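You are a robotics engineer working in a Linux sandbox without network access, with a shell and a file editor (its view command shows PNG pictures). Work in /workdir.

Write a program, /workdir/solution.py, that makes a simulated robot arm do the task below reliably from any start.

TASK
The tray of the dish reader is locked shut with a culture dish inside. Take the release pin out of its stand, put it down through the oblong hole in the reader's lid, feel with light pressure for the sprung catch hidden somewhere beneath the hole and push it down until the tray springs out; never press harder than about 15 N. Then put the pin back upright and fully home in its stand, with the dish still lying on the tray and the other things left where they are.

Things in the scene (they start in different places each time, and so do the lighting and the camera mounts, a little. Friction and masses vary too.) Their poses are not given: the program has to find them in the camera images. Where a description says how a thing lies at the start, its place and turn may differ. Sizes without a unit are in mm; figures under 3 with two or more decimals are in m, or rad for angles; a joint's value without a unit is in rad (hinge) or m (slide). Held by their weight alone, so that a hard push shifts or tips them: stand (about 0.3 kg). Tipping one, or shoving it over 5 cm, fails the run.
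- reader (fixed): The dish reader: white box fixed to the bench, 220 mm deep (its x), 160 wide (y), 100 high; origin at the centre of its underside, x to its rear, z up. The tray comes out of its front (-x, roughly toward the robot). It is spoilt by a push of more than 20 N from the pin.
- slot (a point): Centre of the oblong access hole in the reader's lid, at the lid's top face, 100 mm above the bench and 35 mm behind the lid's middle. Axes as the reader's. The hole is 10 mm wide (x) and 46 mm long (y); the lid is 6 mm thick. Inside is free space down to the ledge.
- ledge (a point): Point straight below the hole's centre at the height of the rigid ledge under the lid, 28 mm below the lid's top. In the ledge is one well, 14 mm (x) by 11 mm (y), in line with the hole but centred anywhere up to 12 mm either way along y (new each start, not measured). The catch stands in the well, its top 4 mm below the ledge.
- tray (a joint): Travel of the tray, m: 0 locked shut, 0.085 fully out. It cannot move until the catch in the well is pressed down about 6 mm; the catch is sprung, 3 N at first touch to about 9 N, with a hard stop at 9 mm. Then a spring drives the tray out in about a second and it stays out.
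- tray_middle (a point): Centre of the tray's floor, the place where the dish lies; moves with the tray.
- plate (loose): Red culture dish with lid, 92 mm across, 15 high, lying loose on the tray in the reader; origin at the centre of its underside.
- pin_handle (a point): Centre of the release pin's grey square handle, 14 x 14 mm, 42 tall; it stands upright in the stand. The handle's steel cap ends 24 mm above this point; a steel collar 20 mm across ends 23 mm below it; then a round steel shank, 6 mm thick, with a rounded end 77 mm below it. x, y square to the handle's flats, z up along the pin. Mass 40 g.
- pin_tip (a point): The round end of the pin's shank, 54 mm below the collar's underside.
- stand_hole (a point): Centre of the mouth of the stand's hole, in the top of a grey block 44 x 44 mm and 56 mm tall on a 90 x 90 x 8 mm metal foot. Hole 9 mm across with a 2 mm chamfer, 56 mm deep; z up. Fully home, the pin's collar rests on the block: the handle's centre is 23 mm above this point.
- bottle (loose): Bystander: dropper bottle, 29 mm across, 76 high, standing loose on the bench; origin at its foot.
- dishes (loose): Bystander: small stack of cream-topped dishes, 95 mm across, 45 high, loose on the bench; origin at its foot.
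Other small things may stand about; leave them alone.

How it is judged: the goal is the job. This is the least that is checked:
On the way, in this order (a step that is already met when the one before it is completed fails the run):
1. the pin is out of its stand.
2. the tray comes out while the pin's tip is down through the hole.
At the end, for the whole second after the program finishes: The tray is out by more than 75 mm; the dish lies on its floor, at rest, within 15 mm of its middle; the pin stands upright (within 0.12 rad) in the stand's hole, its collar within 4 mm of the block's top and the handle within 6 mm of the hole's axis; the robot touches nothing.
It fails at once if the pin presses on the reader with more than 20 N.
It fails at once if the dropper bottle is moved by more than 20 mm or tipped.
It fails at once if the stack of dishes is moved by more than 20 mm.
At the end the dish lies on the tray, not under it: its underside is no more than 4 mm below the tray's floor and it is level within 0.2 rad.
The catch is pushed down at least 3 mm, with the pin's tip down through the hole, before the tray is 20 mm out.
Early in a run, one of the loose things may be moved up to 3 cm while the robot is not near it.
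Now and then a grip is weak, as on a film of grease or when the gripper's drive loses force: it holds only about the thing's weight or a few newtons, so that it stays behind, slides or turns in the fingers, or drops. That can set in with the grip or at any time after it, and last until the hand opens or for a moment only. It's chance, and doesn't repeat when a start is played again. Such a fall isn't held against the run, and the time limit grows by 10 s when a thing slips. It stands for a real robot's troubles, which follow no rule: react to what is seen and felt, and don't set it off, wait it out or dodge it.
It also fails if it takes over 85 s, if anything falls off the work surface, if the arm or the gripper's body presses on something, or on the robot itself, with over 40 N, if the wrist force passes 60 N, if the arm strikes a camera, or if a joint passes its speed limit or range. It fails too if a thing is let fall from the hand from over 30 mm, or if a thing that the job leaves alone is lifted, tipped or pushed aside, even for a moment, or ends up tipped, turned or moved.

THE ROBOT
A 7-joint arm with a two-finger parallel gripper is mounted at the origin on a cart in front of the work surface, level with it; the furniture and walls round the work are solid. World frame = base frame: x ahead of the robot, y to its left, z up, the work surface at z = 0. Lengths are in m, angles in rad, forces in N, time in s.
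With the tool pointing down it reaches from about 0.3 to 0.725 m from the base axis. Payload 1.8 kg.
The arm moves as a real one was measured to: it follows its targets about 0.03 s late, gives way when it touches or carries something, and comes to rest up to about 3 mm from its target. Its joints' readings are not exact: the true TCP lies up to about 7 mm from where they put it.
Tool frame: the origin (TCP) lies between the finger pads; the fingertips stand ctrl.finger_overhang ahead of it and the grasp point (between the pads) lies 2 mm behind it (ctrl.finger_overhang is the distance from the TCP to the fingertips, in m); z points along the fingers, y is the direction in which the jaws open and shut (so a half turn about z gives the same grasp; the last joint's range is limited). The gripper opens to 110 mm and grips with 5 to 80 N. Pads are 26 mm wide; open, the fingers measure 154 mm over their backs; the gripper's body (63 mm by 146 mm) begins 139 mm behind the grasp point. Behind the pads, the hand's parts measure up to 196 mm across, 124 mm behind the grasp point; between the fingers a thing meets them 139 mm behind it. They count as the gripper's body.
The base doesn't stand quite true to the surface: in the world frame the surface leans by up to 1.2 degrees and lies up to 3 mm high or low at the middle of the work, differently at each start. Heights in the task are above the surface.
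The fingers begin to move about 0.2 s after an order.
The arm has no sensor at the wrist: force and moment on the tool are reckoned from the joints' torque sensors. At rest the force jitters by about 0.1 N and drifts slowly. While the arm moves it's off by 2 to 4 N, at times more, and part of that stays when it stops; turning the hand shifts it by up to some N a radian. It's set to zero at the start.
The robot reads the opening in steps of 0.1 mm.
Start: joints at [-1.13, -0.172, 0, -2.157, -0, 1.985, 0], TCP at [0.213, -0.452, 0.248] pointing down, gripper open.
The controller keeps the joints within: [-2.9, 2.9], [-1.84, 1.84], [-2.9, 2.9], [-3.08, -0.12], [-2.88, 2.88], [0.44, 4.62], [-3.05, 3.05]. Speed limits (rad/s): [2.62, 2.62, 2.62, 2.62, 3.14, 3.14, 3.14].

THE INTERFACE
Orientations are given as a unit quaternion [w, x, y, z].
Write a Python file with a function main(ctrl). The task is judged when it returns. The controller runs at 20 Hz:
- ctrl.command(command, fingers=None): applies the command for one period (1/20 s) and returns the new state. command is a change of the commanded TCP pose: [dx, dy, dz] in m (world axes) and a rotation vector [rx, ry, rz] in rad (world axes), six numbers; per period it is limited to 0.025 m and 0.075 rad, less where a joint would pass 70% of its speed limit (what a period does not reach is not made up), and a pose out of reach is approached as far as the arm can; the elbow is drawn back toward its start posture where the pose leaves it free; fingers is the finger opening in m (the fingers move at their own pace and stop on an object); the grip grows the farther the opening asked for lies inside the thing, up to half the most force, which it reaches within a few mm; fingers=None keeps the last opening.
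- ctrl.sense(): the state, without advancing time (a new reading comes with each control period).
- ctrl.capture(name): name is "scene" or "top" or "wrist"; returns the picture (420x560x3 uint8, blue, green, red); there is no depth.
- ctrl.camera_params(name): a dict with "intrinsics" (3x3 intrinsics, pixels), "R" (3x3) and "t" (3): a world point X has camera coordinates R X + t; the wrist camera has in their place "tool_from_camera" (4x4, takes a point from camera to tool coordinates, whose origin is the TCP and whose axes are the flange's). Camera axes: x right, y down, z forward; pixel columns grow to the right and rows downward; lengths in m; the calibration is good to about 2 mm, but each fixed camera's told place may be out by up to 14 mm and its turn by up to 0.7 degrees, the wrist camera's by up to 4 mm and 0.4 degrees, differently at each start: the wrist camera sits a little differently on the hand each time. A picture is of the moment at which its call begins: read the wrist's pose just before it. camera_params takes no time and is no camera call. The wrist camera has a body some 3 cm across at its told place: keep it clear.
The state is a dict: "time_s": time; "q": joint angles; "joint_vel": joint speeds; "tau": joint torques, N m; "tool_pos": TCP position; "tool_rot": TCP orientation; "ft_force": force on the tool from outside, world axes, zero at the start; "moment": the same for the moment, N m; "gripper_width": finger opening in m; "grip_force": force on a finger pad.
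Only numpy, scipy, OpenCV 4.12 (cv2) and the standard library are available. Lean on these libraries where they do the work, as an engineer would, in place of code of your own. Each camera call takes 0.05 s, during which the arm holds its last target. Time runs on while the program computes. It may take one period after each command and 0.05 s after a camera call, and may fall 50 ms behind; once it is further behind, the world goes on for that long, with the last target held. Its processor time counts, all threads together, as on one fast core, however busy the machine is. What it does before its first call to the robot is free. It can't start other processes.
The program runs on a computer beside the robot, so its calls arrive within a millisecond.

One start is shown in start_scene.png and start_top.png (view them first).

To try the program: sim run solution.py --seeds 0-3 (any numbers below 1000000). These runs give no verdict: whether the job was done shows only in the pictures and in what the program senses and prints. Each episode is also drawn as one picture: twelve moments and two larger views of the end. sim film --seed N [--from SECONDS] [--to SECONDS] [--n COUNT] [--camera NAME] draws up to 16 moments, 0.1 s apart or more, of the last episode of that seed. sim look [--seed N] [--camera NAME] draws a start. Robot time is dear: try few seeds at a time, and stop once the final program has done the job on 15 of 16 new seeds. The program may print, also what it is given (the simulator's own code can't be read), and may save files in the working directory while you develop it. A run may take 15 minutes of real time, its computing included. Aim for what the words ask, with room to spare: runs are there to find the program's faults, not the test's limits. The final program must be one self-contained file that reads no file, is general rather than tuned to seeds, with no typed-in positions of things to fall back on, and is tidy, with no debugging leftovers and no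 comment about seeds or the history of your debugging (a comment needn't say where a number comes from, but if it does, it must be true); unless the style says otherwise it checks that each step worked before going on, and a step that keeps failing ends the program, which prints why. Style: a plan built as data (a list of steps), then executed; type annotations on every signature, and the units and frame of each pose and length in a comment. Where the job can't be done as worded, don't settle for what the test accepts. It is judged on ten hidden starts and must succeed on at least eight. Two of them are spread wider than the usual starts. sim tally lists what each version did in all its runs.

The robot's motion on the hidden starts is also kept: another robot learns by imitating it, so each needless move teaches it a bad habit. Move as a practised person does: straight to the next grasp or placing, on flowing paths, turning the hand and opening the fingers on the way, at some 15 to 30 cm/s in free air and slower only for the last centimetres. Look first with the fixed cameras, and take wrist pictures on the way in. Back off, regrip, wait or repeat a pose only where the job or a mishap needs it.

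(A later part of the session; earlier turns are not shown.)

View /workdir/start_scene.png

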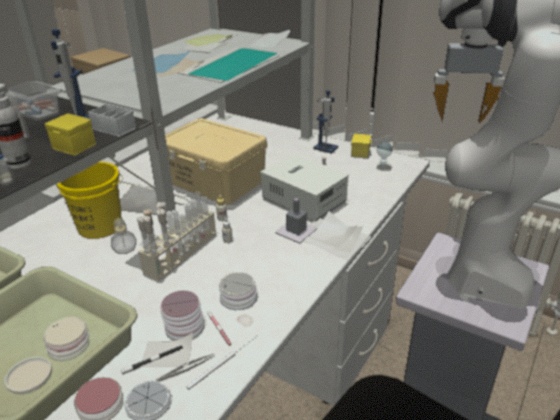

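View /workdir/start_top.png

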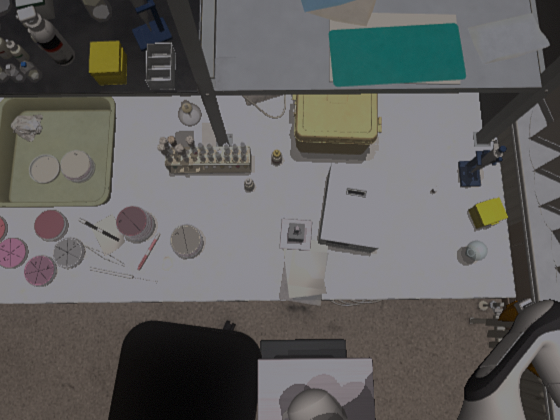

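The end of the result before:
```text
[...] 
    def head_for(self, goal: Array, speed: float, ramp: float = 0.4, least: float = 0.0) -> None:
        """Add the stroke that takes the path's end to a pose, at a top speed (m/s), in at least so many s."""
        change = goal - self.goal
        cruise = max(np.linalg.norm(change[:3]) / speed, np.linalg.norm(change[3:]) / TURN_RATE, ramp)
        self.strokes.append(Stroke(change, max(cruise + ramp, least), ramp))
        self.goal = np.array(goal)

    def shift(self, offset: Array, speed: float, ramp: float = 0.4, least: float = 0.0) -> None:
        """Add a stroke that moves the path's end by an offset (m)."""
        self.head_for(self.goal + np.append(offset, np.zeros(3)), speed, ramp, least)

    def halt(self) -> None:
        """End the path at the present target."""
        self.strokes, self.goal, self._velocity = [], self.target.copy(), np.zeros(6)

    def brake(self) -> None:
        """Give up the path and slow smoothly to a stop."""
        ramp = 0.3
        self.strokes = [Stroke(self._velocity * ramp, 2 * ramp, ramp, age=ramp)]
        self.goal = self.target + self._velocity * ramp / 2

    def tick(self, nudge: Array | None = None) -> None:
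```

```bash
cd /workdir; sed -n 520,920p solution.py
```

```bash
cd /workdir; sed -n 920,1280p solution.py; cat hook1.py
```

```text
    def tick(self, nudge: Array | None = None) -> None:
        """Advance one period along the strokes; a nudge (m) moves the whole path."""
        if nudge is not None:
            self.goal[:3] += nudge
        made_up = min(self._owed, PERIOD / 3)
        self._owed -= made_up
        span = PERIOD + made_up
        for stroke in self.strokes:
            stroke.age += span
        self.strokes = [s for s in self.strokes if s.age < s.duration - 1e-6]
        target_before, position_before = self.target, self.position
        self.target = self.goal - sum((1 - s.share_done()) * s.change for s in self.strokes)
        self._velocity = (self.target - target_before) / span
        send = self.target + self.trim
        turn = (attitude(send) * attitude(self._sent).inv()).as_rotvec()
        self.state = self.ctrl.command(np.append(send[:3] - self._sent[:3], turn), self.fingers)
        self._sent = send
        self.error = self.pose - (self.target - LAG * self._velocity)
        self.error[3:] = wrap(self.error[3:], 2 * np.pi)
        self.stalled = position_before[2] - self.position[2] < -0.5 * PERIOD * self._velocity[2]
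        self.trim = np.clip(self.trim - 0.08 * self.trimmed * self.error, -MOST_TRIM, MOST_TRIM)
        push = np.linalg.norm(self.force)
        if push > BUMP_FORCE:
            self.target = self.pose + np.append(0.004 * self.force / push, np.zeros(3))
            self.halt()
            raise StepFailed(f"the hand ran into something with {push:.0f} N")
        if self.holding and self.opening < HANDLE_WIDTH / 2:
            self.holding = False
            raise StepFailed("the pin has left the fingers")

    def follow(self, until: float = 0.0) -> None:
        """Follow the strokes until they have only so many s left."""
        while self.time_left > until:
            self.tick()

    def follow_to_touch(self, until: float = 0.0) -> bool:
        """Follow the strokes likewise, but on coming down on something stop there, pressing lightly, and say so."""
        while self.time_left > until:
            self.tick()
            if self.error[2] > (TOUCH_GIVE if self.stalled else 3 * TOUCH_GIVE):
                self.halt()
                self.trimmed[:3] = 0
                return True
        return False

    def picture(self, camera: str) -> tuple[Array, Array]:
        """A picture and world_from_tool at its moment; the path makes up the period lost."""
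        self._owed = PERIOD if self.strokes else 0.0
        world_from_tool = np.eye(4)
        world_from_tool[:3] = np.column_stack([self.rotation.as_matrix(), self.position])
        return self.ctrl.capture(camera), world_from_tool


# ---------------------------------------------------------------- what the robot knows, and its looks

FREE_SPEED = 0.28  # m/s
FEEL_SPEED = 0.03  # m/s, toward an expected touch
CARRY_CLEARANCE = 0.035  # pin's tip above the lid's level while it is carried, m
LOOK_HEIGHT = 0.115  # TCP above the stand's hole for the first wrist picture, m
ENTRY = 0.0115  # from the slot's centre to where the pin goes in, m
MOST_PRESS = 12.0  # N
PRESS_STEP = 0.0007  # m per period
MOST_TURN = 0.12  # of the pin in the fingers before it is gripped afresh, rad


@dataclass
class Job:
    """What is known so far. Placements are in the world frame, m and rad."""
    arm: Arm
    intrinsics: Array = field(init=False)  # of the wrist camera
    mount: Array = field(init=False)  # tool_from_camera of the wrist camera
    slot: Array = field(init=False)  # placement of the slot's centre on the lid
    stand: Array = field(init=False)  # placement of the mouth of the stand's hole
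    grasp: PinPose = field(init=False)  # the held pin, tool frame
    catch_top: float = field(init=False)  # height of the unpressed catch, m
    free_force: float = field(init=False)  # upward force reading just before the pin touched down, N
    stand_guesses: list[Array] = field(default_factory=list)  # untried placements from the fixed cameras
    pin_seen: bool = False  # in its stand, from close by
    in_stand: bool = True  # the pin stands free in its stand
    fallen: Fallen | None = None  # where the pin lies, if it was found outside its stand
    tray_out: bool = False
    hole_missed: bool = False  # at the last try to seat the pin

    @property
    def work_yaw(self) -> float:
        """Yaw of the hand at which the jaws close across the slot and the camera is on its right."""
        return self.slot[3] - np.pi / 2

    @property
    def along_slot(self) -> Array:
        """The reader's y axis."""
        return np.array([-np.sin(self.slot[3]), np.cos(self.slot[3]), 0.0])

    @property
    def tip(self) -> Array:
        """Measured position of the held pin's tip, m."""
        return self.arm.position + self.arm.rotation.apply(self.grasp.tip)

    @property
    def hand_leans(self) -> bool:
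        """Whether the hand is sent to a pose well off the vertical."""
        return bool(np.linalg.norm(self.arm.goal[3:5]) > 0.2)

    def tip_at(self, position: Array) -> Array:
        """Tool pose that holds the pin upright with its tip at a position (m)."""
        slant = self.grasp.slant
        pose = np.array([0.0, 0.0, 0.0, 0.0, slant if abs(slant) > 0.04 else 0.0, self.work_yaw])
        pose[:3] = position - attitude(pose).apply(self.grasp.tip)
        return pose


def fixed_view(arm: Arm, camera: str) -> View:
    """World-frame view from a fixed camera."""
    params = arm.ctrl.camera_params(camera)
    camera_from_world = np.vstack([np.column_stack([params["R"], params["t"]]), [0, 0, 0, 1]])
    return View(arm.picture(camera)[0], params["intrinsics"], np.linalg.inv(camera_from_world))


def wrist_view(job: Job) -> View:
    """World-frame view from the wrist camera, with the fingers and a held pin masked."""
    image, world_from_tool = job.arm.picture("wrist")
    view = View(image, job.intrinsics, world_from_tool @ job.mount)
    overhang, half = job.arm.ctrl.finger_overhang, job.arm.opening / 2
    outline = ((half, overhang), (half, -0.09), (half + 0.012, -0.008), (half + 0.035, -0.09))  # tool y, z, m
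    parts = [np.array([[x * PAD_WIDTH / 2, side * y, z] for x in (-1, 1) for y, z in outline]) for side in (-1, 1)]
    if job.arm.holding:
        sections = ((SHANK_RADIUS, -TIP_DROP), (COLLAR_RADIUS, -COLLAR_DROP), (COLLAR_RADIUS, CAP_RISE))
        corners = [[x * r, y * r, z] for x in (-1, 1) for y in (-1, 1) for r, z in sections]
        parts.append(job.grasp.centre + job.grasp.turn.apply(corners))
    for part in parts:
        view.hide(part @ world_from_tool[:3, :3].T + world_from_tool[:3, 3])
    return view


def watch_grasp(job: Job, image: Array, most_slide: float = np.inf, most_turn: float = np.inf) -> bool:
    """Update the grasp from a wrist picture and say if it changed; fail if the pin slid out (m) or turned too far."""
    view = View(image, job.intrinsics, job.mount)
    seen, score = fit_held_pin(view, job.grasp, AS_BEFORE)
    if score < 0.3 or np.linalg.norm(seen.tip - job.grasp.tip) > 0.003:
        other, other_score = fit_held_pin(view, job.grasp, SLIPPED)
        if other_score > score + 0.08:
            seen, score = other, other_score
    changed = score > 0.15 and np.linalg.norm(seen.tip - job.grasp.tip) > 0.002
    if changed:
        job.grasp = seen
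    if job.grasp.centre @ job.grasp.pointing > most_slide or abs(job.grasp.slant) > most_turn:
        raise StepFailed("the pin has slipped in the fingers")
    return changed


def close_on_pin(job: Job, expected: PinPose) -> None:
    """Grip the handle, expected at a pose in the tool frame, and see how it sits."""
    arm = job.arm
    arm.fingers, job.in_stand = 0.0, False
    for _ in range(14):
        before = arm.opening
        arm.tick()
        if arm.opening < 0.022 and before - arm.opening < 0.0003 and not arm.strokes:
            break
    if not HANDLE_WIDTH / 2 < arm.opening < 1.5 * HANDLE_WIDTH:
        raise StepFailed(f"the fingers closed to {arm.opening * 1000:.1f} mm, not on the handle")
    arm.holding = True
    view = View(arm.picture("wrist")[0], job.intrinsics, job.mount)
    job.grasp, _ = fit_held_pin(view, expected, AS_GRIPPED if abs(expected.slant) < 0.6 else AS_BEFORE)


def open_fingers(arm: Arm, opening: float) -> None:
    """Let go, and wait until the pads are clear of the handle."""
    arm.holding, arm.fingers = False, opening
    for _ in range(20):
        arm.tick()
        if arm.opening > opening - 0.004:
            return
    raise StepFailed("the fingers do not open")


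def sight(job: Job, model: Array, guess: Array, reach: Sequence[Search], name: str) -> tuple[Array, View]:
    """Placement of a thing from a wrist picture on the move or, failing that, a wider search from rest."""
    for passes, least_score in ((reach, 0.27), (VERY_WIDE, 0.2)):
        view = wrist_view(job)
        place, score = fit([view], model, guess, (*passes, *NEAR))
        if score > least_score:
            return place, view
        job.arm.follow()
    raise StepFailed(f"the wrist camera does not show the {name}")


def note_slot(job: Job, slot: Array, view: View) -> None:
    """Keep a placement of the slot, moved along the view's line of sight to a height that suits the stand's."""
    level = job.stand[2] - FOOT_HEIGHT - BLOCK_HEIGHT + LID_HEIGHT
    slack = 0.004 + BENCH_LEAN * np.linalg.norm(slot[:2] - job.stand[:2])
    ray = slot[:3] - view.eye
    job.slot = slot + np.append(ray / ray[2] * (np.clip(slot[2], level - slack, level + slack) - slot[2]), 0.0)


def fit_standing_pin(job: Job, views: Sequence[View]) -> tuple[Array, bool]:
    """Best placement of the handle of a pin at home in the stand, and whether the views do show it there."""
    pin, score = fit(views, PIN_MODEL, job.stand + [0.0, 0.0, COLLAR_DROP, 0.0], ANY_TURN)
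    return pin, score > 0.21


def dish_in_sight(job: Job, view: View) -> float:
    """Share of the space before the reader's front in which a view shows the dish's red."""
    before_front = grid(np.linspace(-0.24, -0.15, 46), offsets(0.06, 0.002), np.array([-0.06]))  # slot frame, m
    pixels = np.float32(view.project(job.slot[:3] + Rotation.from_euler("z", job.slot[3]).apply(before_front)))
    blue, green, red = cv2.remap(view.image, pixels[None], None, cv2.INTER_LINEAR)[0].T.astype(float)
    return float(np.mean((red > 1.2 * green + 3) & (red - green > 2 * (green - blue))))


# ---------------------------------------------------------------- the steps of the job

def survey(job: Job) -> None:
    """Correct the wrist camera's mount, and find the slot and the stand with the fixed cameras."""
    arm = job.arm
    params = arm.ctrl.camera_params("wrist")
    job.intrinsics = params["intrinsics"]
    job.mount = refine_wrist_mount(arm.picture("wrist")[0], params, arm.opening, arm.ctrl.finger_overhang)
    top = fixed_view(arm, "top")
    job.slot = find_slot(top)
    job.stand_guesses = find_stand(top, fixed_view(arm, "scene"))
    job.stand = job.stand_guesses[0]


def reach_for_pin(job: Job) -> None:
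    """Sweep to the stand and down round the handle, correcting the aim with two pictures on the way."""
    arm = job.arm

    def aim(pin: Array, above: float, opening: float) -> None:
        """Head for a height (m) above the handle, squaring the jaws to its nearest flats."""
        above = np.clip(arm.goal[2] - pin[2], 0.0, above)
        yaw = arm.goal[5] + wrap(pin[3] - arm.goal[5], np.pi / 2)
        arm.head_for(tool_down(pin[:3] + above * UP, yaw), 0.15, 0.45)
        arm.fingers = opening

    if not job.pin_seen and job.stand_guesses:
        job.stand = job.stand_guesses.pop(0)
    if np.linalg.norm(arm.goal[:2] - job.stand[:2]) > 0.015 or job.hand_leans:
        arm.head_for(tool_down(job.stand[:3] + LOOK_HEIGHT * UP, job.work_yaw), FREE_SPEED, 0.6)
    arm.follow(until=0.3)
    job.stand, first = sight(job, STAND_MODEL, job.stand, WIDE, "stand")
    arm.tick()
    aim(fit_standing_pin(job, [first])[0], 0.04, 0.055)
    arm.follow(until=0.4)
    views = [first, wrist_view(job)]
    job.stand, _ = fit(views, STAND_MODEL, job.stand, NEAR)
    arm.tick()
    pin, seen = fit_standing_pin(job, views)
    if not seen:
        job.in_stand = not job.pin_seen  # before it is first seen, the place is wrong rather than the pin gone
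        raise StepFailed("the pin is not seen in its stand")
    job.pin_seen = True
    aim(pin, 0.0, 0.034)
    arm.follow(until=0.15)


def grip_pin(job: Job) -> None:
    """Close the fingers on the upright handle."""
    close_on_pin(job, PinPose(np.zeros(3), FLIP))


def draw_pin(job: Job) -> None:
    """Lift the pin straight out, making sure on the way that it comes along."""
    arm = job.arm
    start = job.tip[2]
    arm.shift((job.slot[2] + CARRY_CLEARANCE - start) * UP, 0.2, 0.5)
    while arm.strokes and job.tip[2] < start + 0.015:
        arm.tick()
    watch_grasp(job, arm.picture("wrist")[0], most_slide=0.005, most_turn=MOST_TURN)
    while arm.strokes and job.tip[2] < job.stand[2] + 0.015:
        arm.tick()


def carry_to_slot(job: Job) -> None:
    """Carry the pin over and glide down along the slot to its right end, with two pictures on the way."""
    arm = job.arm

    def aim(view: View, above: float) -> None:
        """Check the grasp, and head for a height (m) above the place where the pin goes in."""
        watch_grasp(job, view.image, most_slide=0.015, most_turn=MOST_TURN)
        arm.head_for(job.tip_at(job.slot[:3] - ENTRY * job.along_slot + above * UP), 0.1, 0.4)

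    arm.head_for(job.tip_at(job.slot[:3] + 0.035 * job.along_slot + CARRY_CLEARANCE * UP), FREE_SPEED, 0.6)
    arm.follow(until=0.3)
    slot, first = sight(job, SLOT_MODEL, job.slot, SLOT_WIDE, "slot")
    note_slot(job, slot, first)
    aim(first, 0.02)
    arm.follow(until=0.6)
    second = wrist_view(job)
    slot, _ = fit([first, second], SLOT_MODEL, job.slot, NEAR)
    note_slot(job, slot, second)
    aim(second, 0.013)
    arm.follow(until=0.3)


def enter_slot(job: Job) -> None:
    """Lower the pin through the slot until it touches what lies beneath."""
    arm = job.arm
    arm.shift(-(LEDGE_DEPTH + 0.035) * UP, FEEL_SPEED, 0.3)
    touched = arm.follow_to_touch()
    job.free_force = arm.force[2] - STIFFNESS * arm.error[2]
    depth = job.slot[2] - job.tip[2]
    if not touched or depth < 0.4 * LEDGE_DEPTH:
        raise StepFailed("the pin did not go through the slot to the ledge")


def pressure(job: Job) -> float:
    """Downward force of the pin, N: the greater of what the arm's give and its torques tell."""
    return max(STIFFNESS * job.arm.error[2], job.arm.force[2] - job.free_force)


def gives_way(job: Job) -> bool:
    """Press where the tip stands; true, with the catch's height noted, if it sinks like the catch."""
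    job.catch_top = job.tip[2]
    for _ in range(30):
        job.arm.tick(-PRESS_STEP * UP)
        if job.tip[2] < job.catch_top - 0.003:
            if not watch_grasp(job, job.arm.picture("wrist")[0], most_turn=MOST_TURN):
                return True
            job.catch_top = job.tip[2]
        if pressure(job) > MOST_PRESS - 1.0:
            break
    return False


def slide_along_ledge(job: Job, end: float) -> bool:
    """Draw the tip lightly along the ledge toward an end (m along the slot); true once it is in the well."""
    arm = job.arm
    way = job.along_slot * np.sign(end)
    ledge = job.tip[2]
    for count in range(1, 80):
        pace = min(count / 3, 1.0) * 0.0007  # m per period
        arm.tick(pace * way + np.clip(0.5 * (arm.error[2] - TOUCH_GIVE), -0.0006, 0.0006) * UP)
        sunk = job.tip[2] < ledge - 0.002
        if (sunk or count % 10 == 0) and watch_grasp(job, arm.picture("wrist")[0], most_turn=MOST_TURN):
            if sunk and gives_way(job):  # the pin slipped, so the hand's sinking proves nothing
                return True
            ledge = job.tip[2]
        elif sunk:
            job.catch_top = ledge - WELL_DEPTH
            return True
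        if arm.error[:3] @ way < -0.0045:  # held up sideways, as by the well's far wall
            arm.tick(-0.003 * way)
            return gives_way(job)
        if (job.tip - job.slot[:3]) @ way > abs(end):
            break
    return False


def feel_for_catch(job: Job) -> None:
    """Find the well: where the tip came down, or by sliding it along the ledge and, failing that, back."""
    if job.tip[2] < job.slot[2] - LEDGE_DEPTH - WELL_DEPTH / 2 and gives_way(job):
        return
    if not any(slide_along_ledge(job, end) for end in (0.015, -0.016)):
        raise StepFailed("no well was felt along the ledge")


def press_catch(job: Job) -> None:
    """Push the catch down and hold it while the tray is seen to run out."""
    arm = job.arm
    travel, red, looks = 0.008, 0.0, 0
    for _ in range(70):
        if job.tip[2] > job.catch_top - travel and pressure(job) < MOST_PRESS:
            arm.tick(-PRESS_STEP * UP)
            continue
        arm.tick()
        before, red = red, dish_in_sight(job, fixed_view(arm, "scene"))
        looks += 1
        if before > 0.04 and red < before + 0.005 and looks > 6:
            job.tray_out = True
            return
        if looks == 6 and red < 0.04:  # the pin may have slid up in the fingers
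            travel += 0.008
        if looks > 20:
            break
    job.tray_out = dish_in_sight(job, wrist_view(job)) > 0.008
    if not job.tray_out:
        raise StepFailed("the tray did not come out")


def carry_to_stand(job: Job) -> None:
    """Lift the pin clear, carry it over and bring its tip to just above the stand's hole."""
    arm = job.arm
    arm.trimmed[:] = 1
    if np.linalg.norm(job.tip[:2] - job.stand[:2]) < 0.005 and job.tip[2] < job.stand[2] + 0.02:
        arm.follow()
        watch_grasp(job, arm.picture("wrist")[0])
        if job.tip[2] < job.stand[2] - 0.005:  # still in the hole
            return
    top = job.slot[2] + CARRY_CLEARANCE
    arm.shift(max(top - job.tip[2], 0.0) * UP, 0.15, 0.4)
    while arm.strokes and job.tip[2] < job.slot[2] + 0.010:
        arm.tick()
    watch_grasp(job, arm.picture("wrist")[0])
    arm.head_for(job.tip_at([*job.stand[:2], top]), FREE_SPEED, 0.6)
    arm.follow(until=0.5)
    arm.head_for(job.tip_at(job.stand[:3] + 0.03 * UP), 0.15, 0.45)
    arm.follow(until=0.35)
    view = wrist_view(job)
    watch_grasp(job, view.image)
    arm.tick()
    stand, score = fit([view], HOLE_MODEL, job.stand, STAND_AGAIN + (NEAR if job.hand_leans else LEVEL))
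```

```text
    stand, score = fit([view], HOLE_MODEL, job.stand, STAND_AGAIN + (NEAR if job.hand_leans else LEVEL))
    if score > 0.17 and np.linalg.norm(stand[:2] - job.stand[:2]) < 0.006 and not job.hole_missed:
        job.stand = stand
    else:  # the fingers hide half the stand from here, so step aside for a full view
        arm.shift(0.055 * job.along_slot + 0.02 * UP, 0.15)
        arm.follow()
        job.stand, _ = sight(job, HOLE_MODEL, job.stand, WIDE, "stand")
        arm.head_for(job.tip_at(job.stand[:3] + 0.03 * UP), 0.15)
        arm.follow(until=0.3)
    arm.head_for(job.tip_at(job.stand[:3] + 0.008 * UP), 0.1, 0.35)
    arm.follow(until=0.3)


def seat_pin(job: Job) -> None:
    """Feed the tip into the hole and lower the pin until its collar rests on the block."""
    arm = job.arm
    if job.tip[2] < job.stand[2] - SHANK_LENGTH + 0.005:
        return
    for depth, speed in ((0.012, FEEL_SPEED), (SHANK_LENGTH - 0.006, 0.08), (SHANK_LENGTH + 0.020, FEEL_SPEED)):
        tip_goal = arm.goal[2] + attitude(arm.goal).apply(job.grasp.tip)[2]
        arm.shift(min(job.stand[2] - depth - tip_goal, 0.0) * UP, speed, 0.3)
        if arm.follow_to_touch(until=0.3):
            break
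        arm.trimmed[:2] = 0
    depth = job.stand[2] - job.tip[2]
    job.hole_missed = depth < SHANK_LENGTH - 0.012
    if job.hole_missed:
        arm.shift((depth + 0.02) * UP, 0.08, 0.3)
        arm.follow()
        raise StepFailed("the pin did not go home in the stand")


def release_pin(job: Job) -> None:
    """Ease the pressure and open the fingers; wide enough to see the stand if the pin is to be gripped afresh."""
    arm = job.arm
    arm.shift(max(arm.error[2], 0.0) * UP, FEEL_SPEED, 0.1)
    open_fingers(arm, 0.034 if job.tray_out else 0.05)
    arm.trimmed[:] = 1
    job.in_stand = True


def withdraw(job: Job) -> None:
    """Draw the hand back from the stand and check that the pin stands at home."""
    arm = job.arm
    arm.shift(attitude(arm.goal).apply(-0.065 * UP), 0.15, 0.4)
    arm.follow()
    _, job.in_stand = fit_standing_pin(job, [wrist_view(job)])
    if not job.in_stand:
        raise StepFailed("the pin is not seen at home in its stand")


# ---------------------------------------------------------------- getting a dropped pin back

LYING_LEANS = np.array([1.44, 1.645])  # resting on collar and tip, or on collar and handle, rad
RETAKE_PITCH = -0.75  # of the hand taking a lying pin, so that a like lean the other way stands it up, rad
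PICK_OPENING = 0.025  # m
SURVEY_HEIGHT = 0.27  # TCP above the bench when looking for the pin, m
FALLEN_ROUGH = (Search((0.008, 0.002), NONE, (0.2, 0.067), 1.0),)
FALLEN_WIDE = (Search((0.024, 0.0015), NONE, (0.3, 0.05), 1.0),)
FALLEN_NEAR = (Search((0.004, 0.001), (0.006, 0.003), (0.12, 0.04), 1.0), NEAR[1])


def lying_height(lean: float) -> float:
    """Height of a lying pin's handle centre above the surface, m."""
    return COLLAR_RADIUS + HANDLE_LENGTH / 2 * np.cos(lean)


def fit_fallen_pin(views: Sequence[View], guess: Fallen, passes: Sequence[Search],
                   any_lean: bool) -> tuple[Fallen, float]:
    """The fallen pin near the guess that fits the views best, and its score."""
    leans = [guess.lean]
    if any_lean:
        leans = LYING_LEANS if guess.lying else np.clip(guess.lean + offsets(0.1, 0.05), 0.05, 1.1)
    if guess.lying:  # its height is that of the surface
        passes = [replace(search, depth=NONE) for search in passes]
    trials = []
    for lean in leans:
        sight = Fallen(guess.place, lean).pose.turn.inv().apply(guess.place[:3] - views[-1].eye)
        upright = lying_pin_model(sight) if guess.lying else leaning_pin_model(sight)
        place, score = fit(views, upright @ Rotation.from_euler("y", -lean).as_matrix().T, guess.place, passes)
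        trials.append((Fallen(place, lean), score))
    return max(trials, key=lambda trial: trial[1])


def within(points: Array, place: Array, centre: Sequence[float], size: Sequence[float]) -> Array:
    """Which points (m) lie over or under a rectangle given by its centre and size (m) in a placement's frame."""
    local = Rotation.from_euler("z", -place[3]).apply(points - place[:3])
    return np.all(abs(local[..., :2] - centre) < np.divide(size, 2), axis=-1)


def without_fixtures(job: Job, view: View) -> View:
    """The view with the slot and the stand's block masked, for their edges could pass for the pin's."""
    for place, model in ((job.slot, SLOT_MODEL), (job.stand, BLOCK_MODEL)):
        view.hide(place[:3] + Rotation.from_euler("z", place[3]).apply(model[:, 0] * [1.1, 1.1, 1.0]))
    return view


def spot_fallen_pin(job: Job, view: View) -> Fallen | None:
    """The pin, if a view shows it lying on the bench or the lid, or leaning in the slot."""
    guesses = []
    templates = {yaw: patch((HANDLE_LENGTH, HANDLE_WIDTH + 0.002), yaw) for yaw in np.arange(12) * np.pi / 12}
    bench = (job.slot[2] - LID_HEIGHT + job.stand[2] - FOOT_HEIGHT - BLOCK_HEIGHT) / 2
    for surface, on_lid in ((bench, False), (job.slot[2], True)):
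        height = surface + COLLAR_RADIUS
        for place, _ in best_matches(narrow_and_dark(bench_map(view, height)), templates, height, 24):
            if within(place[:3], job.slot, LID_CENTRE, LID_SIZE) == on_lid:
                guesses += [Fallen(place + [0, 0, 0, turn], np.pi / 2) for turn in (0.0, np.pi)]
    for end, lean, skew in grid(np.array([-1, 1]), np.arange(0.15, 1.0, 0.15), offsets(1.0, 0.25)):
        # The shank rests on one end of the slot, and the tip on the ledge or the collar on the lid.
        heading = job.slot[3] - end * np.pi / 2 + skew
        out = max(TIP_DROP - LEDGE_DEPTH / np.cos(lean), COLLAR_DROP + COLLAR_RADIUS * np.tan(lean))
        rest = job.slot[:3] + end * (SLOT_SIZE[1] / 2 - SHANK_RADIUS) * job.along_slot
        pointing = Fallen(np.append(rest, heading), lean).pose.pointing
        guesses.append(Fallen(np.append(rest - out * pointing, heading), lean))
    trials = sorted((fit_fallen_pin([view], guess, FALLEN_ROUGH, any_lean=False) for guess in guesses),
                    key=lambda trial: -trial[1])
    likeliest = [guess for lying in (True, False) for guess in [g for g, _ in trials if g.lying == lying][:3]]
    pin, score = max((fit_fallen_pin([view], guess, FALLEN_NEAR, any_lean=True) for guess in likeliest),
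                     key=lambda trial: trial[1])
    return pin if score > 0.36 else None


def find_pin(job: Job) -> None:
    """Look for the pin: in its stand if it was lost there, then from above, nearest place first."""
    arm = job.arm
    arm.trimmed[:] = 1
    lost_at = arm.position
    if np.linalg.norm(lost_at[:2] - job.stand[:2]) < 0.03:
        open_fingers(arm, 0.05)
        arm.follow()
        _, job.in_stand = fit_standing_pin(job, [wrist_view(job)])
        if job.in_stand:
            return
    height = job.slot[2] - LID_HEIGHT + SURVEY_HEIGHT
    arm.shift(max(height - arm.goal[2], 0.0) * UP, 0.2)
    arm.follow(until=0.4)
    arm.fingers = 0.1
    # Camera positions in the slot's frame, m: off the reader's left and right walls, and off its front.
    round_reader = Rotation.from_euler("z", job.slot[3]).apply([[-0.04, 0.08, 0], [-0.04, -0.04, 0], [-0.18, 0.02, 0]])
    places = [*(job.slot[:3] + round_reader), job.stand[:3]]
    for place in sorted(places, key=lambda p: np.linalg.norm(p[:2] - lost_at[:2])):
        pose = tool_down([*place[:2], height], job.work_yaw)
        pose[:2] -= attitude(pose).apply(job.mount[:3, 3])[:2]
        arm.head_for(pose, FREE_SPEED, 0.6)
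        arm.follow()
        view = wrist_view(job)
        slot, score = fit([view], SLOT_MODEL, job.slot, SLOT_WIDE + NEAR)
        if score > 0.35:  # the pin may have fallen before the slot was seen from close by
            note_slot(job, slot, view)
        job.fallen = spot_fallen_pin(job, without_fixtures(job, view))
        if job.fallen:
            return
    _, job.in_stand = fit_standing_pin(job, [wrist_view(job)])
    if not job.in_stand:
        raise StepFailed("the pin is nowhere to be seen")


def clashes(job: Job, pose: Array) -> int:
    """How many points on the fingers' backs meet the reader, its tray or the stand on the way down to a grip pose."""
    heights = np.arange(-0.12, 0.005, 0.008)  # tool z, m
    backs = PICK_OPENING / 2 + np.interp(heights, [-0.04, 0.017], [0.022, 0.003])
    outline = [[x * PAD_WIDTH / 2, side * y, z] for x in (-1, 1) for side in (-1, 1) for y, z in zip(backs, heights)]
    points = np.concatenate([pose[:3] + rise * UP + attitude(pose).apply(outline) for rise in (0.012, 0.04)])
    solids = [(job.slot, LID_CENTRE, LID_SIZE, job.slot[2]), (job.stand, (0, 0), (BLOCK_WIDTH,) * 2, job.stand[2])]
    if job.tray_out:
        solids.append((job.slot, (-0.19, 0), (0.10, 0.14), job.slot[2] - 0.04))
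    return sum(np.count_nonzero(within(points, place, centre, np.add(size, 0.008)) & (points[:, 2] < top))
               for place, centre, size, top in solids)


def fallen_grip_pose(job: Job, pin: Fallen, pitch: float, near_yaw: float | None) -> Array:
    """Tool pose with the jaws across a fallen pin's handle, leaning away from any wall that is too near.

    Of the two such yaws it takes the one near a given yaw or, given none, the one that puts the
    pin's tip on the camera's side, if the last joint turns that far.
    """
    if near_yaw is None:
        bearing = np.arctan2(pin.place[1], pin.place[0])
        turn = wrap(pin.place[3] - bearing, 2 * np.pi)
        near_yaw = bearing + turn if abs(turn) < 2.6 else bearing
    yaw = near_yaw + wrap(pin.place[3] - near_yaw, np.pi)
    square_on = pin.lying and pitch == 0.0
    position = pin.place[:3] - (0.0 if square_on else 0.005) * pin.pose.pointing  # slanting pads would meet the collar
    tilts = sorted(grid(offsets(0.45, 0.15), offsets(0.3, 0.3)), key=np.linalg.norm)
    poses = [np.array([*position, roll, pitch + extra, yaw]) for roll, extra in tilts]
    return min(poses, key=lambda pose: clashes(job, pose))


def take_fallen_pin(job: Job, pitch: float) -> None:
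    """Come down on the fallen pin with the hand at a pitch, looking twice on the way; grip it and lift it."""
    arm = job.arm
    pin, job.fallen = job.fallen, None
    views: list[View] = []
    pose = fallen_grip_pose(job, pin, pitch, None)
    for distance, opening, passes in ((0.11, 0.05, FALLEN_WIDE), (0.045, PICK_OPENING, FALLEN_ROUGH)):
        arm.fingers = opening
        arm.head_for(pose + np.append(attitude(pose).apply(-distance * UP) + 0.025 * UP, np.zeros(3)),
                     0.1 if views else FREE_SPEED, 0.5)
        arm.follow(until=0.1)
        views.append(without_fixtures(job, wrist_view(job)))
        pin, _ = fit_fallen_pin(views, pin, passes, any_lean=False)
        pin, score = fit_fallen_pin(views, pin, FALLEN_NEAR, any_lean=True)
        if score < 0.28:
            raise StepFailed("the pin is not where it was seen")
        pose = fallen_grip_pose(job, pin, pitch, pose[5])
    arm.head_for(pose + [0, 0, 0.03, 0, 0, 0], 0.08)
    arm.follow(until=0.25)
    arm.shift(-0.03 * UP, FEEL_SPEED, 0.3)
    centre = pin.place[:3].copy()
    if arm.follow_to_touch():
        if pin.lying:  # the fingertips stand on the surface, which tells its height
            corners = grid(offsets(1, 1) * PAD_WIDTH / 2, offsets(1, 1) * arm.opening / 2, np.array([arm.ctrl.finger_overhang]))
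            centre[2] = arm.position[2] + arm.rotation.apply(corners)[:, 2].min() + lying_height(pin.lean)
        arm.shift((arm.error[2] + 0.002) * UP, FEEL_SPEED, 0.15)
        arm.follow()
    arm.trimmed[:] = 1
    in_hand, pointing = arm.rotation.inv().apply([centre - arm.position, pin.pose.pointing])
    slant = Rotation.from_euler("y", np.arctan2(pointing[0], pointing[2]))
    close_on_pin(job, PinPose(in_hand * [1, 0, 1], slant * FLIP))
    if not pin.lying:  # out of the slot along the shank
        arm.shift(-0.055 * pin.pose.pointing, 0.06)
        arm.follow(until=0.3)
    arm.shift((job.slot[2] + 0.11 - arm.goal[2]) * UP, 0.2)
    arm.follow(until=0.3)


def pick_up_pin(job: Job) -> None:
    """Take the fallen pin from above."""
    take_fallen_pin(job, pitch=0.0)


def lay_pin_on_lid(job: Job) -> None:
    """Lay a pin held crosswise on the front of the lid, tip to the right, where the hand has room to lean."""
    arm = job.arm
    centre = job.slot[:3] + Rotation.from_euler("z", job.slot[3]).apply([-0.075, 0.025, COLLAR_RADIUS])
    side = np.sign(job.grasp.slant)
    pitch = np.clip(job.grasp.slant - side * np.pi / 2, -0.6, 0.6)
    pose = np.array([0, 0, 0, 0, pitch, job.work_yaw if side > 0 else job.work_yaw + np.pi])
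    pose[:3] = centre - attitude(pose).apply(job.grasp.centre)
    arm.head_for(np.array([*pose[:2], arm.goal[2], *pose[3:]]), FREE_SPEED, 0.6)
    arm.follow(until=0.4)
    arm.head_for(pose + [0, 0, 0.02, 0, 0, 0], 0.15)
    arm.follow(until=0.25)
    arm.shift(-0.04 * UP, FEEL_SPEED, 0.3)
    if not arm.follow_to_touch():
        raise StepFailed("the pin did not come down on the lid")
    arm.shift(arm.error[2] * UP, FEEL_SPEED, 0.1)
    open_fingers(arm, 0.034)
    arm.trimmed[:] = 1
    arm.shift(0.08 * UP, 0.15)
    arm.follow(until=0.4)
    job.fallen = Fallen(np.append(centre, job.work_yaw), np.pi / 2)


def retake_pin(job: Job) -> None:
    """Take the pin from the lid with the hand leaning, so that leaning the other way stands it up."""
    take_fallen_pin(job, RETAKE_PITCH)


# ---------------------------------------------------------------- the plan

@dataclass(frozen=True)
class Step:
    """One step of the plan; it is skipped unless it is needed when its turn comes."""
    name: str
    act: Callable[[Job], None]
    needed: Callable[[Job], bool]


def always(job: Job) -> bool:
    """The step is never skipped."""
    return True


def holding(job: Job) -> bool:
    """The pin is in the hand."""
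    return job.arm.holding


def locked(job: Job) -> bool:
    """The tray is still shut."""
    return not job.tray_out


def unsurveyed(job: Job) -> bool:
    """The fixed cameras have not yet found the things."""
    return not hasattr(job, "stand")


def lost(job: Job) -> bool:
    """The pin is neither in the hand nor in its stand."""
    return not (job.arm.holding or job.in_stand)


def found_fallen(job: Job) -> bool:
    """The pin is known to lie outside its stand."""
    return job.fallen is not None


def held_crosswise(job: Job) -> bool:
    """The pin is held at too great a slant for the hand to stand it up."""
    return job.arm.holding and not -0.6 < job.grasp.slant < 1.05


def hand_leaning(job: Job) -> bool:
    """The hand has let go of the pin at a slant, and cannot grip it afresh from there."""
    return job.in_stand and locked(job) and job.hand_leans


PUT_BACK = [
    Step("carry the pin to its stand", carry_to_stand, holding),
    Step("seat the pin", seat_pin, holding),
    Step("release the pin", release_pin, holding),
]
PLAN = [
    Step("survey the bench", survey, unsurveyed),
    Step("reach for the pin", reach_for_pin, locked),
    Step("grip the pin", grip_pin, locked),
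    Step("draw the pin", draw_pin, locked),
    Step("carry the pin to the slot", carry_to_slot, locked),
    Step("enter the slot", enter_slot, locked),
    Step("feel for the catch", feel_for_catch, locked),
    Step("press the catch", press_catch, locked),
    *PUT_BACK,
    Step("withdraw the hand", withdraw, always),
]
# After a failure the pin first goes back to its stand, from the hand or from wherever it fell.
RECOVERY = [
    Step("find the pin", find_pin, lost),
    Step("pick up the pin", pick_up_pin, found_fallen),
    Step("lay the pin on the lid", lay_pin_on_lid, held_crosswise),
    Step("take the pin at a slant", retake_pin, found_fallen),
    *PUT_BACK,
    Step("withdraw the hand", withdraw, hand_leaning),
]
MOST_TRIES = 3  # of any one step


def main(ctrl: Any) -> None:
    """Carry out the plan; after a failed step, recover and go on with what is left to do."""
    job = Job(Arm(ctrl))
    failures: Counter[str] = Counter()
    steps = list(PLAN)
    while steps:
        step = steps.pop(0)
        if not step.needed(job):
            continue
        try:
            step.act(job)
        except StepFailed as reason:
            failures[step.name] += 1
            print(f"{job.arm.state['time_s']:.1f} s: could not {step.name}: {reason}")
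            job.arm.brake()
            if failures[step.name] == MOST_TRIES:
                print(f"Giving up after {MOST_TRIES} tries to {step.name}.")
                return
            steps = RECOVERY + PLAN
    print("Done: the tray is out and the pin is back in its stand.")
def _hook(r,fingers):
    import hashlib
    st=r.c.sense();t=st['time_s']
    h=hashlib.md5(r.c.camera_params('top')['t'].tobytes()).hexdigest()[:5]
    t0={'33819':6.6,'4f2c2':5.6,'99f00':9.6,'2863b':10.0}[h]
    return .03 if t0<t<t0+.5 else fingers
```

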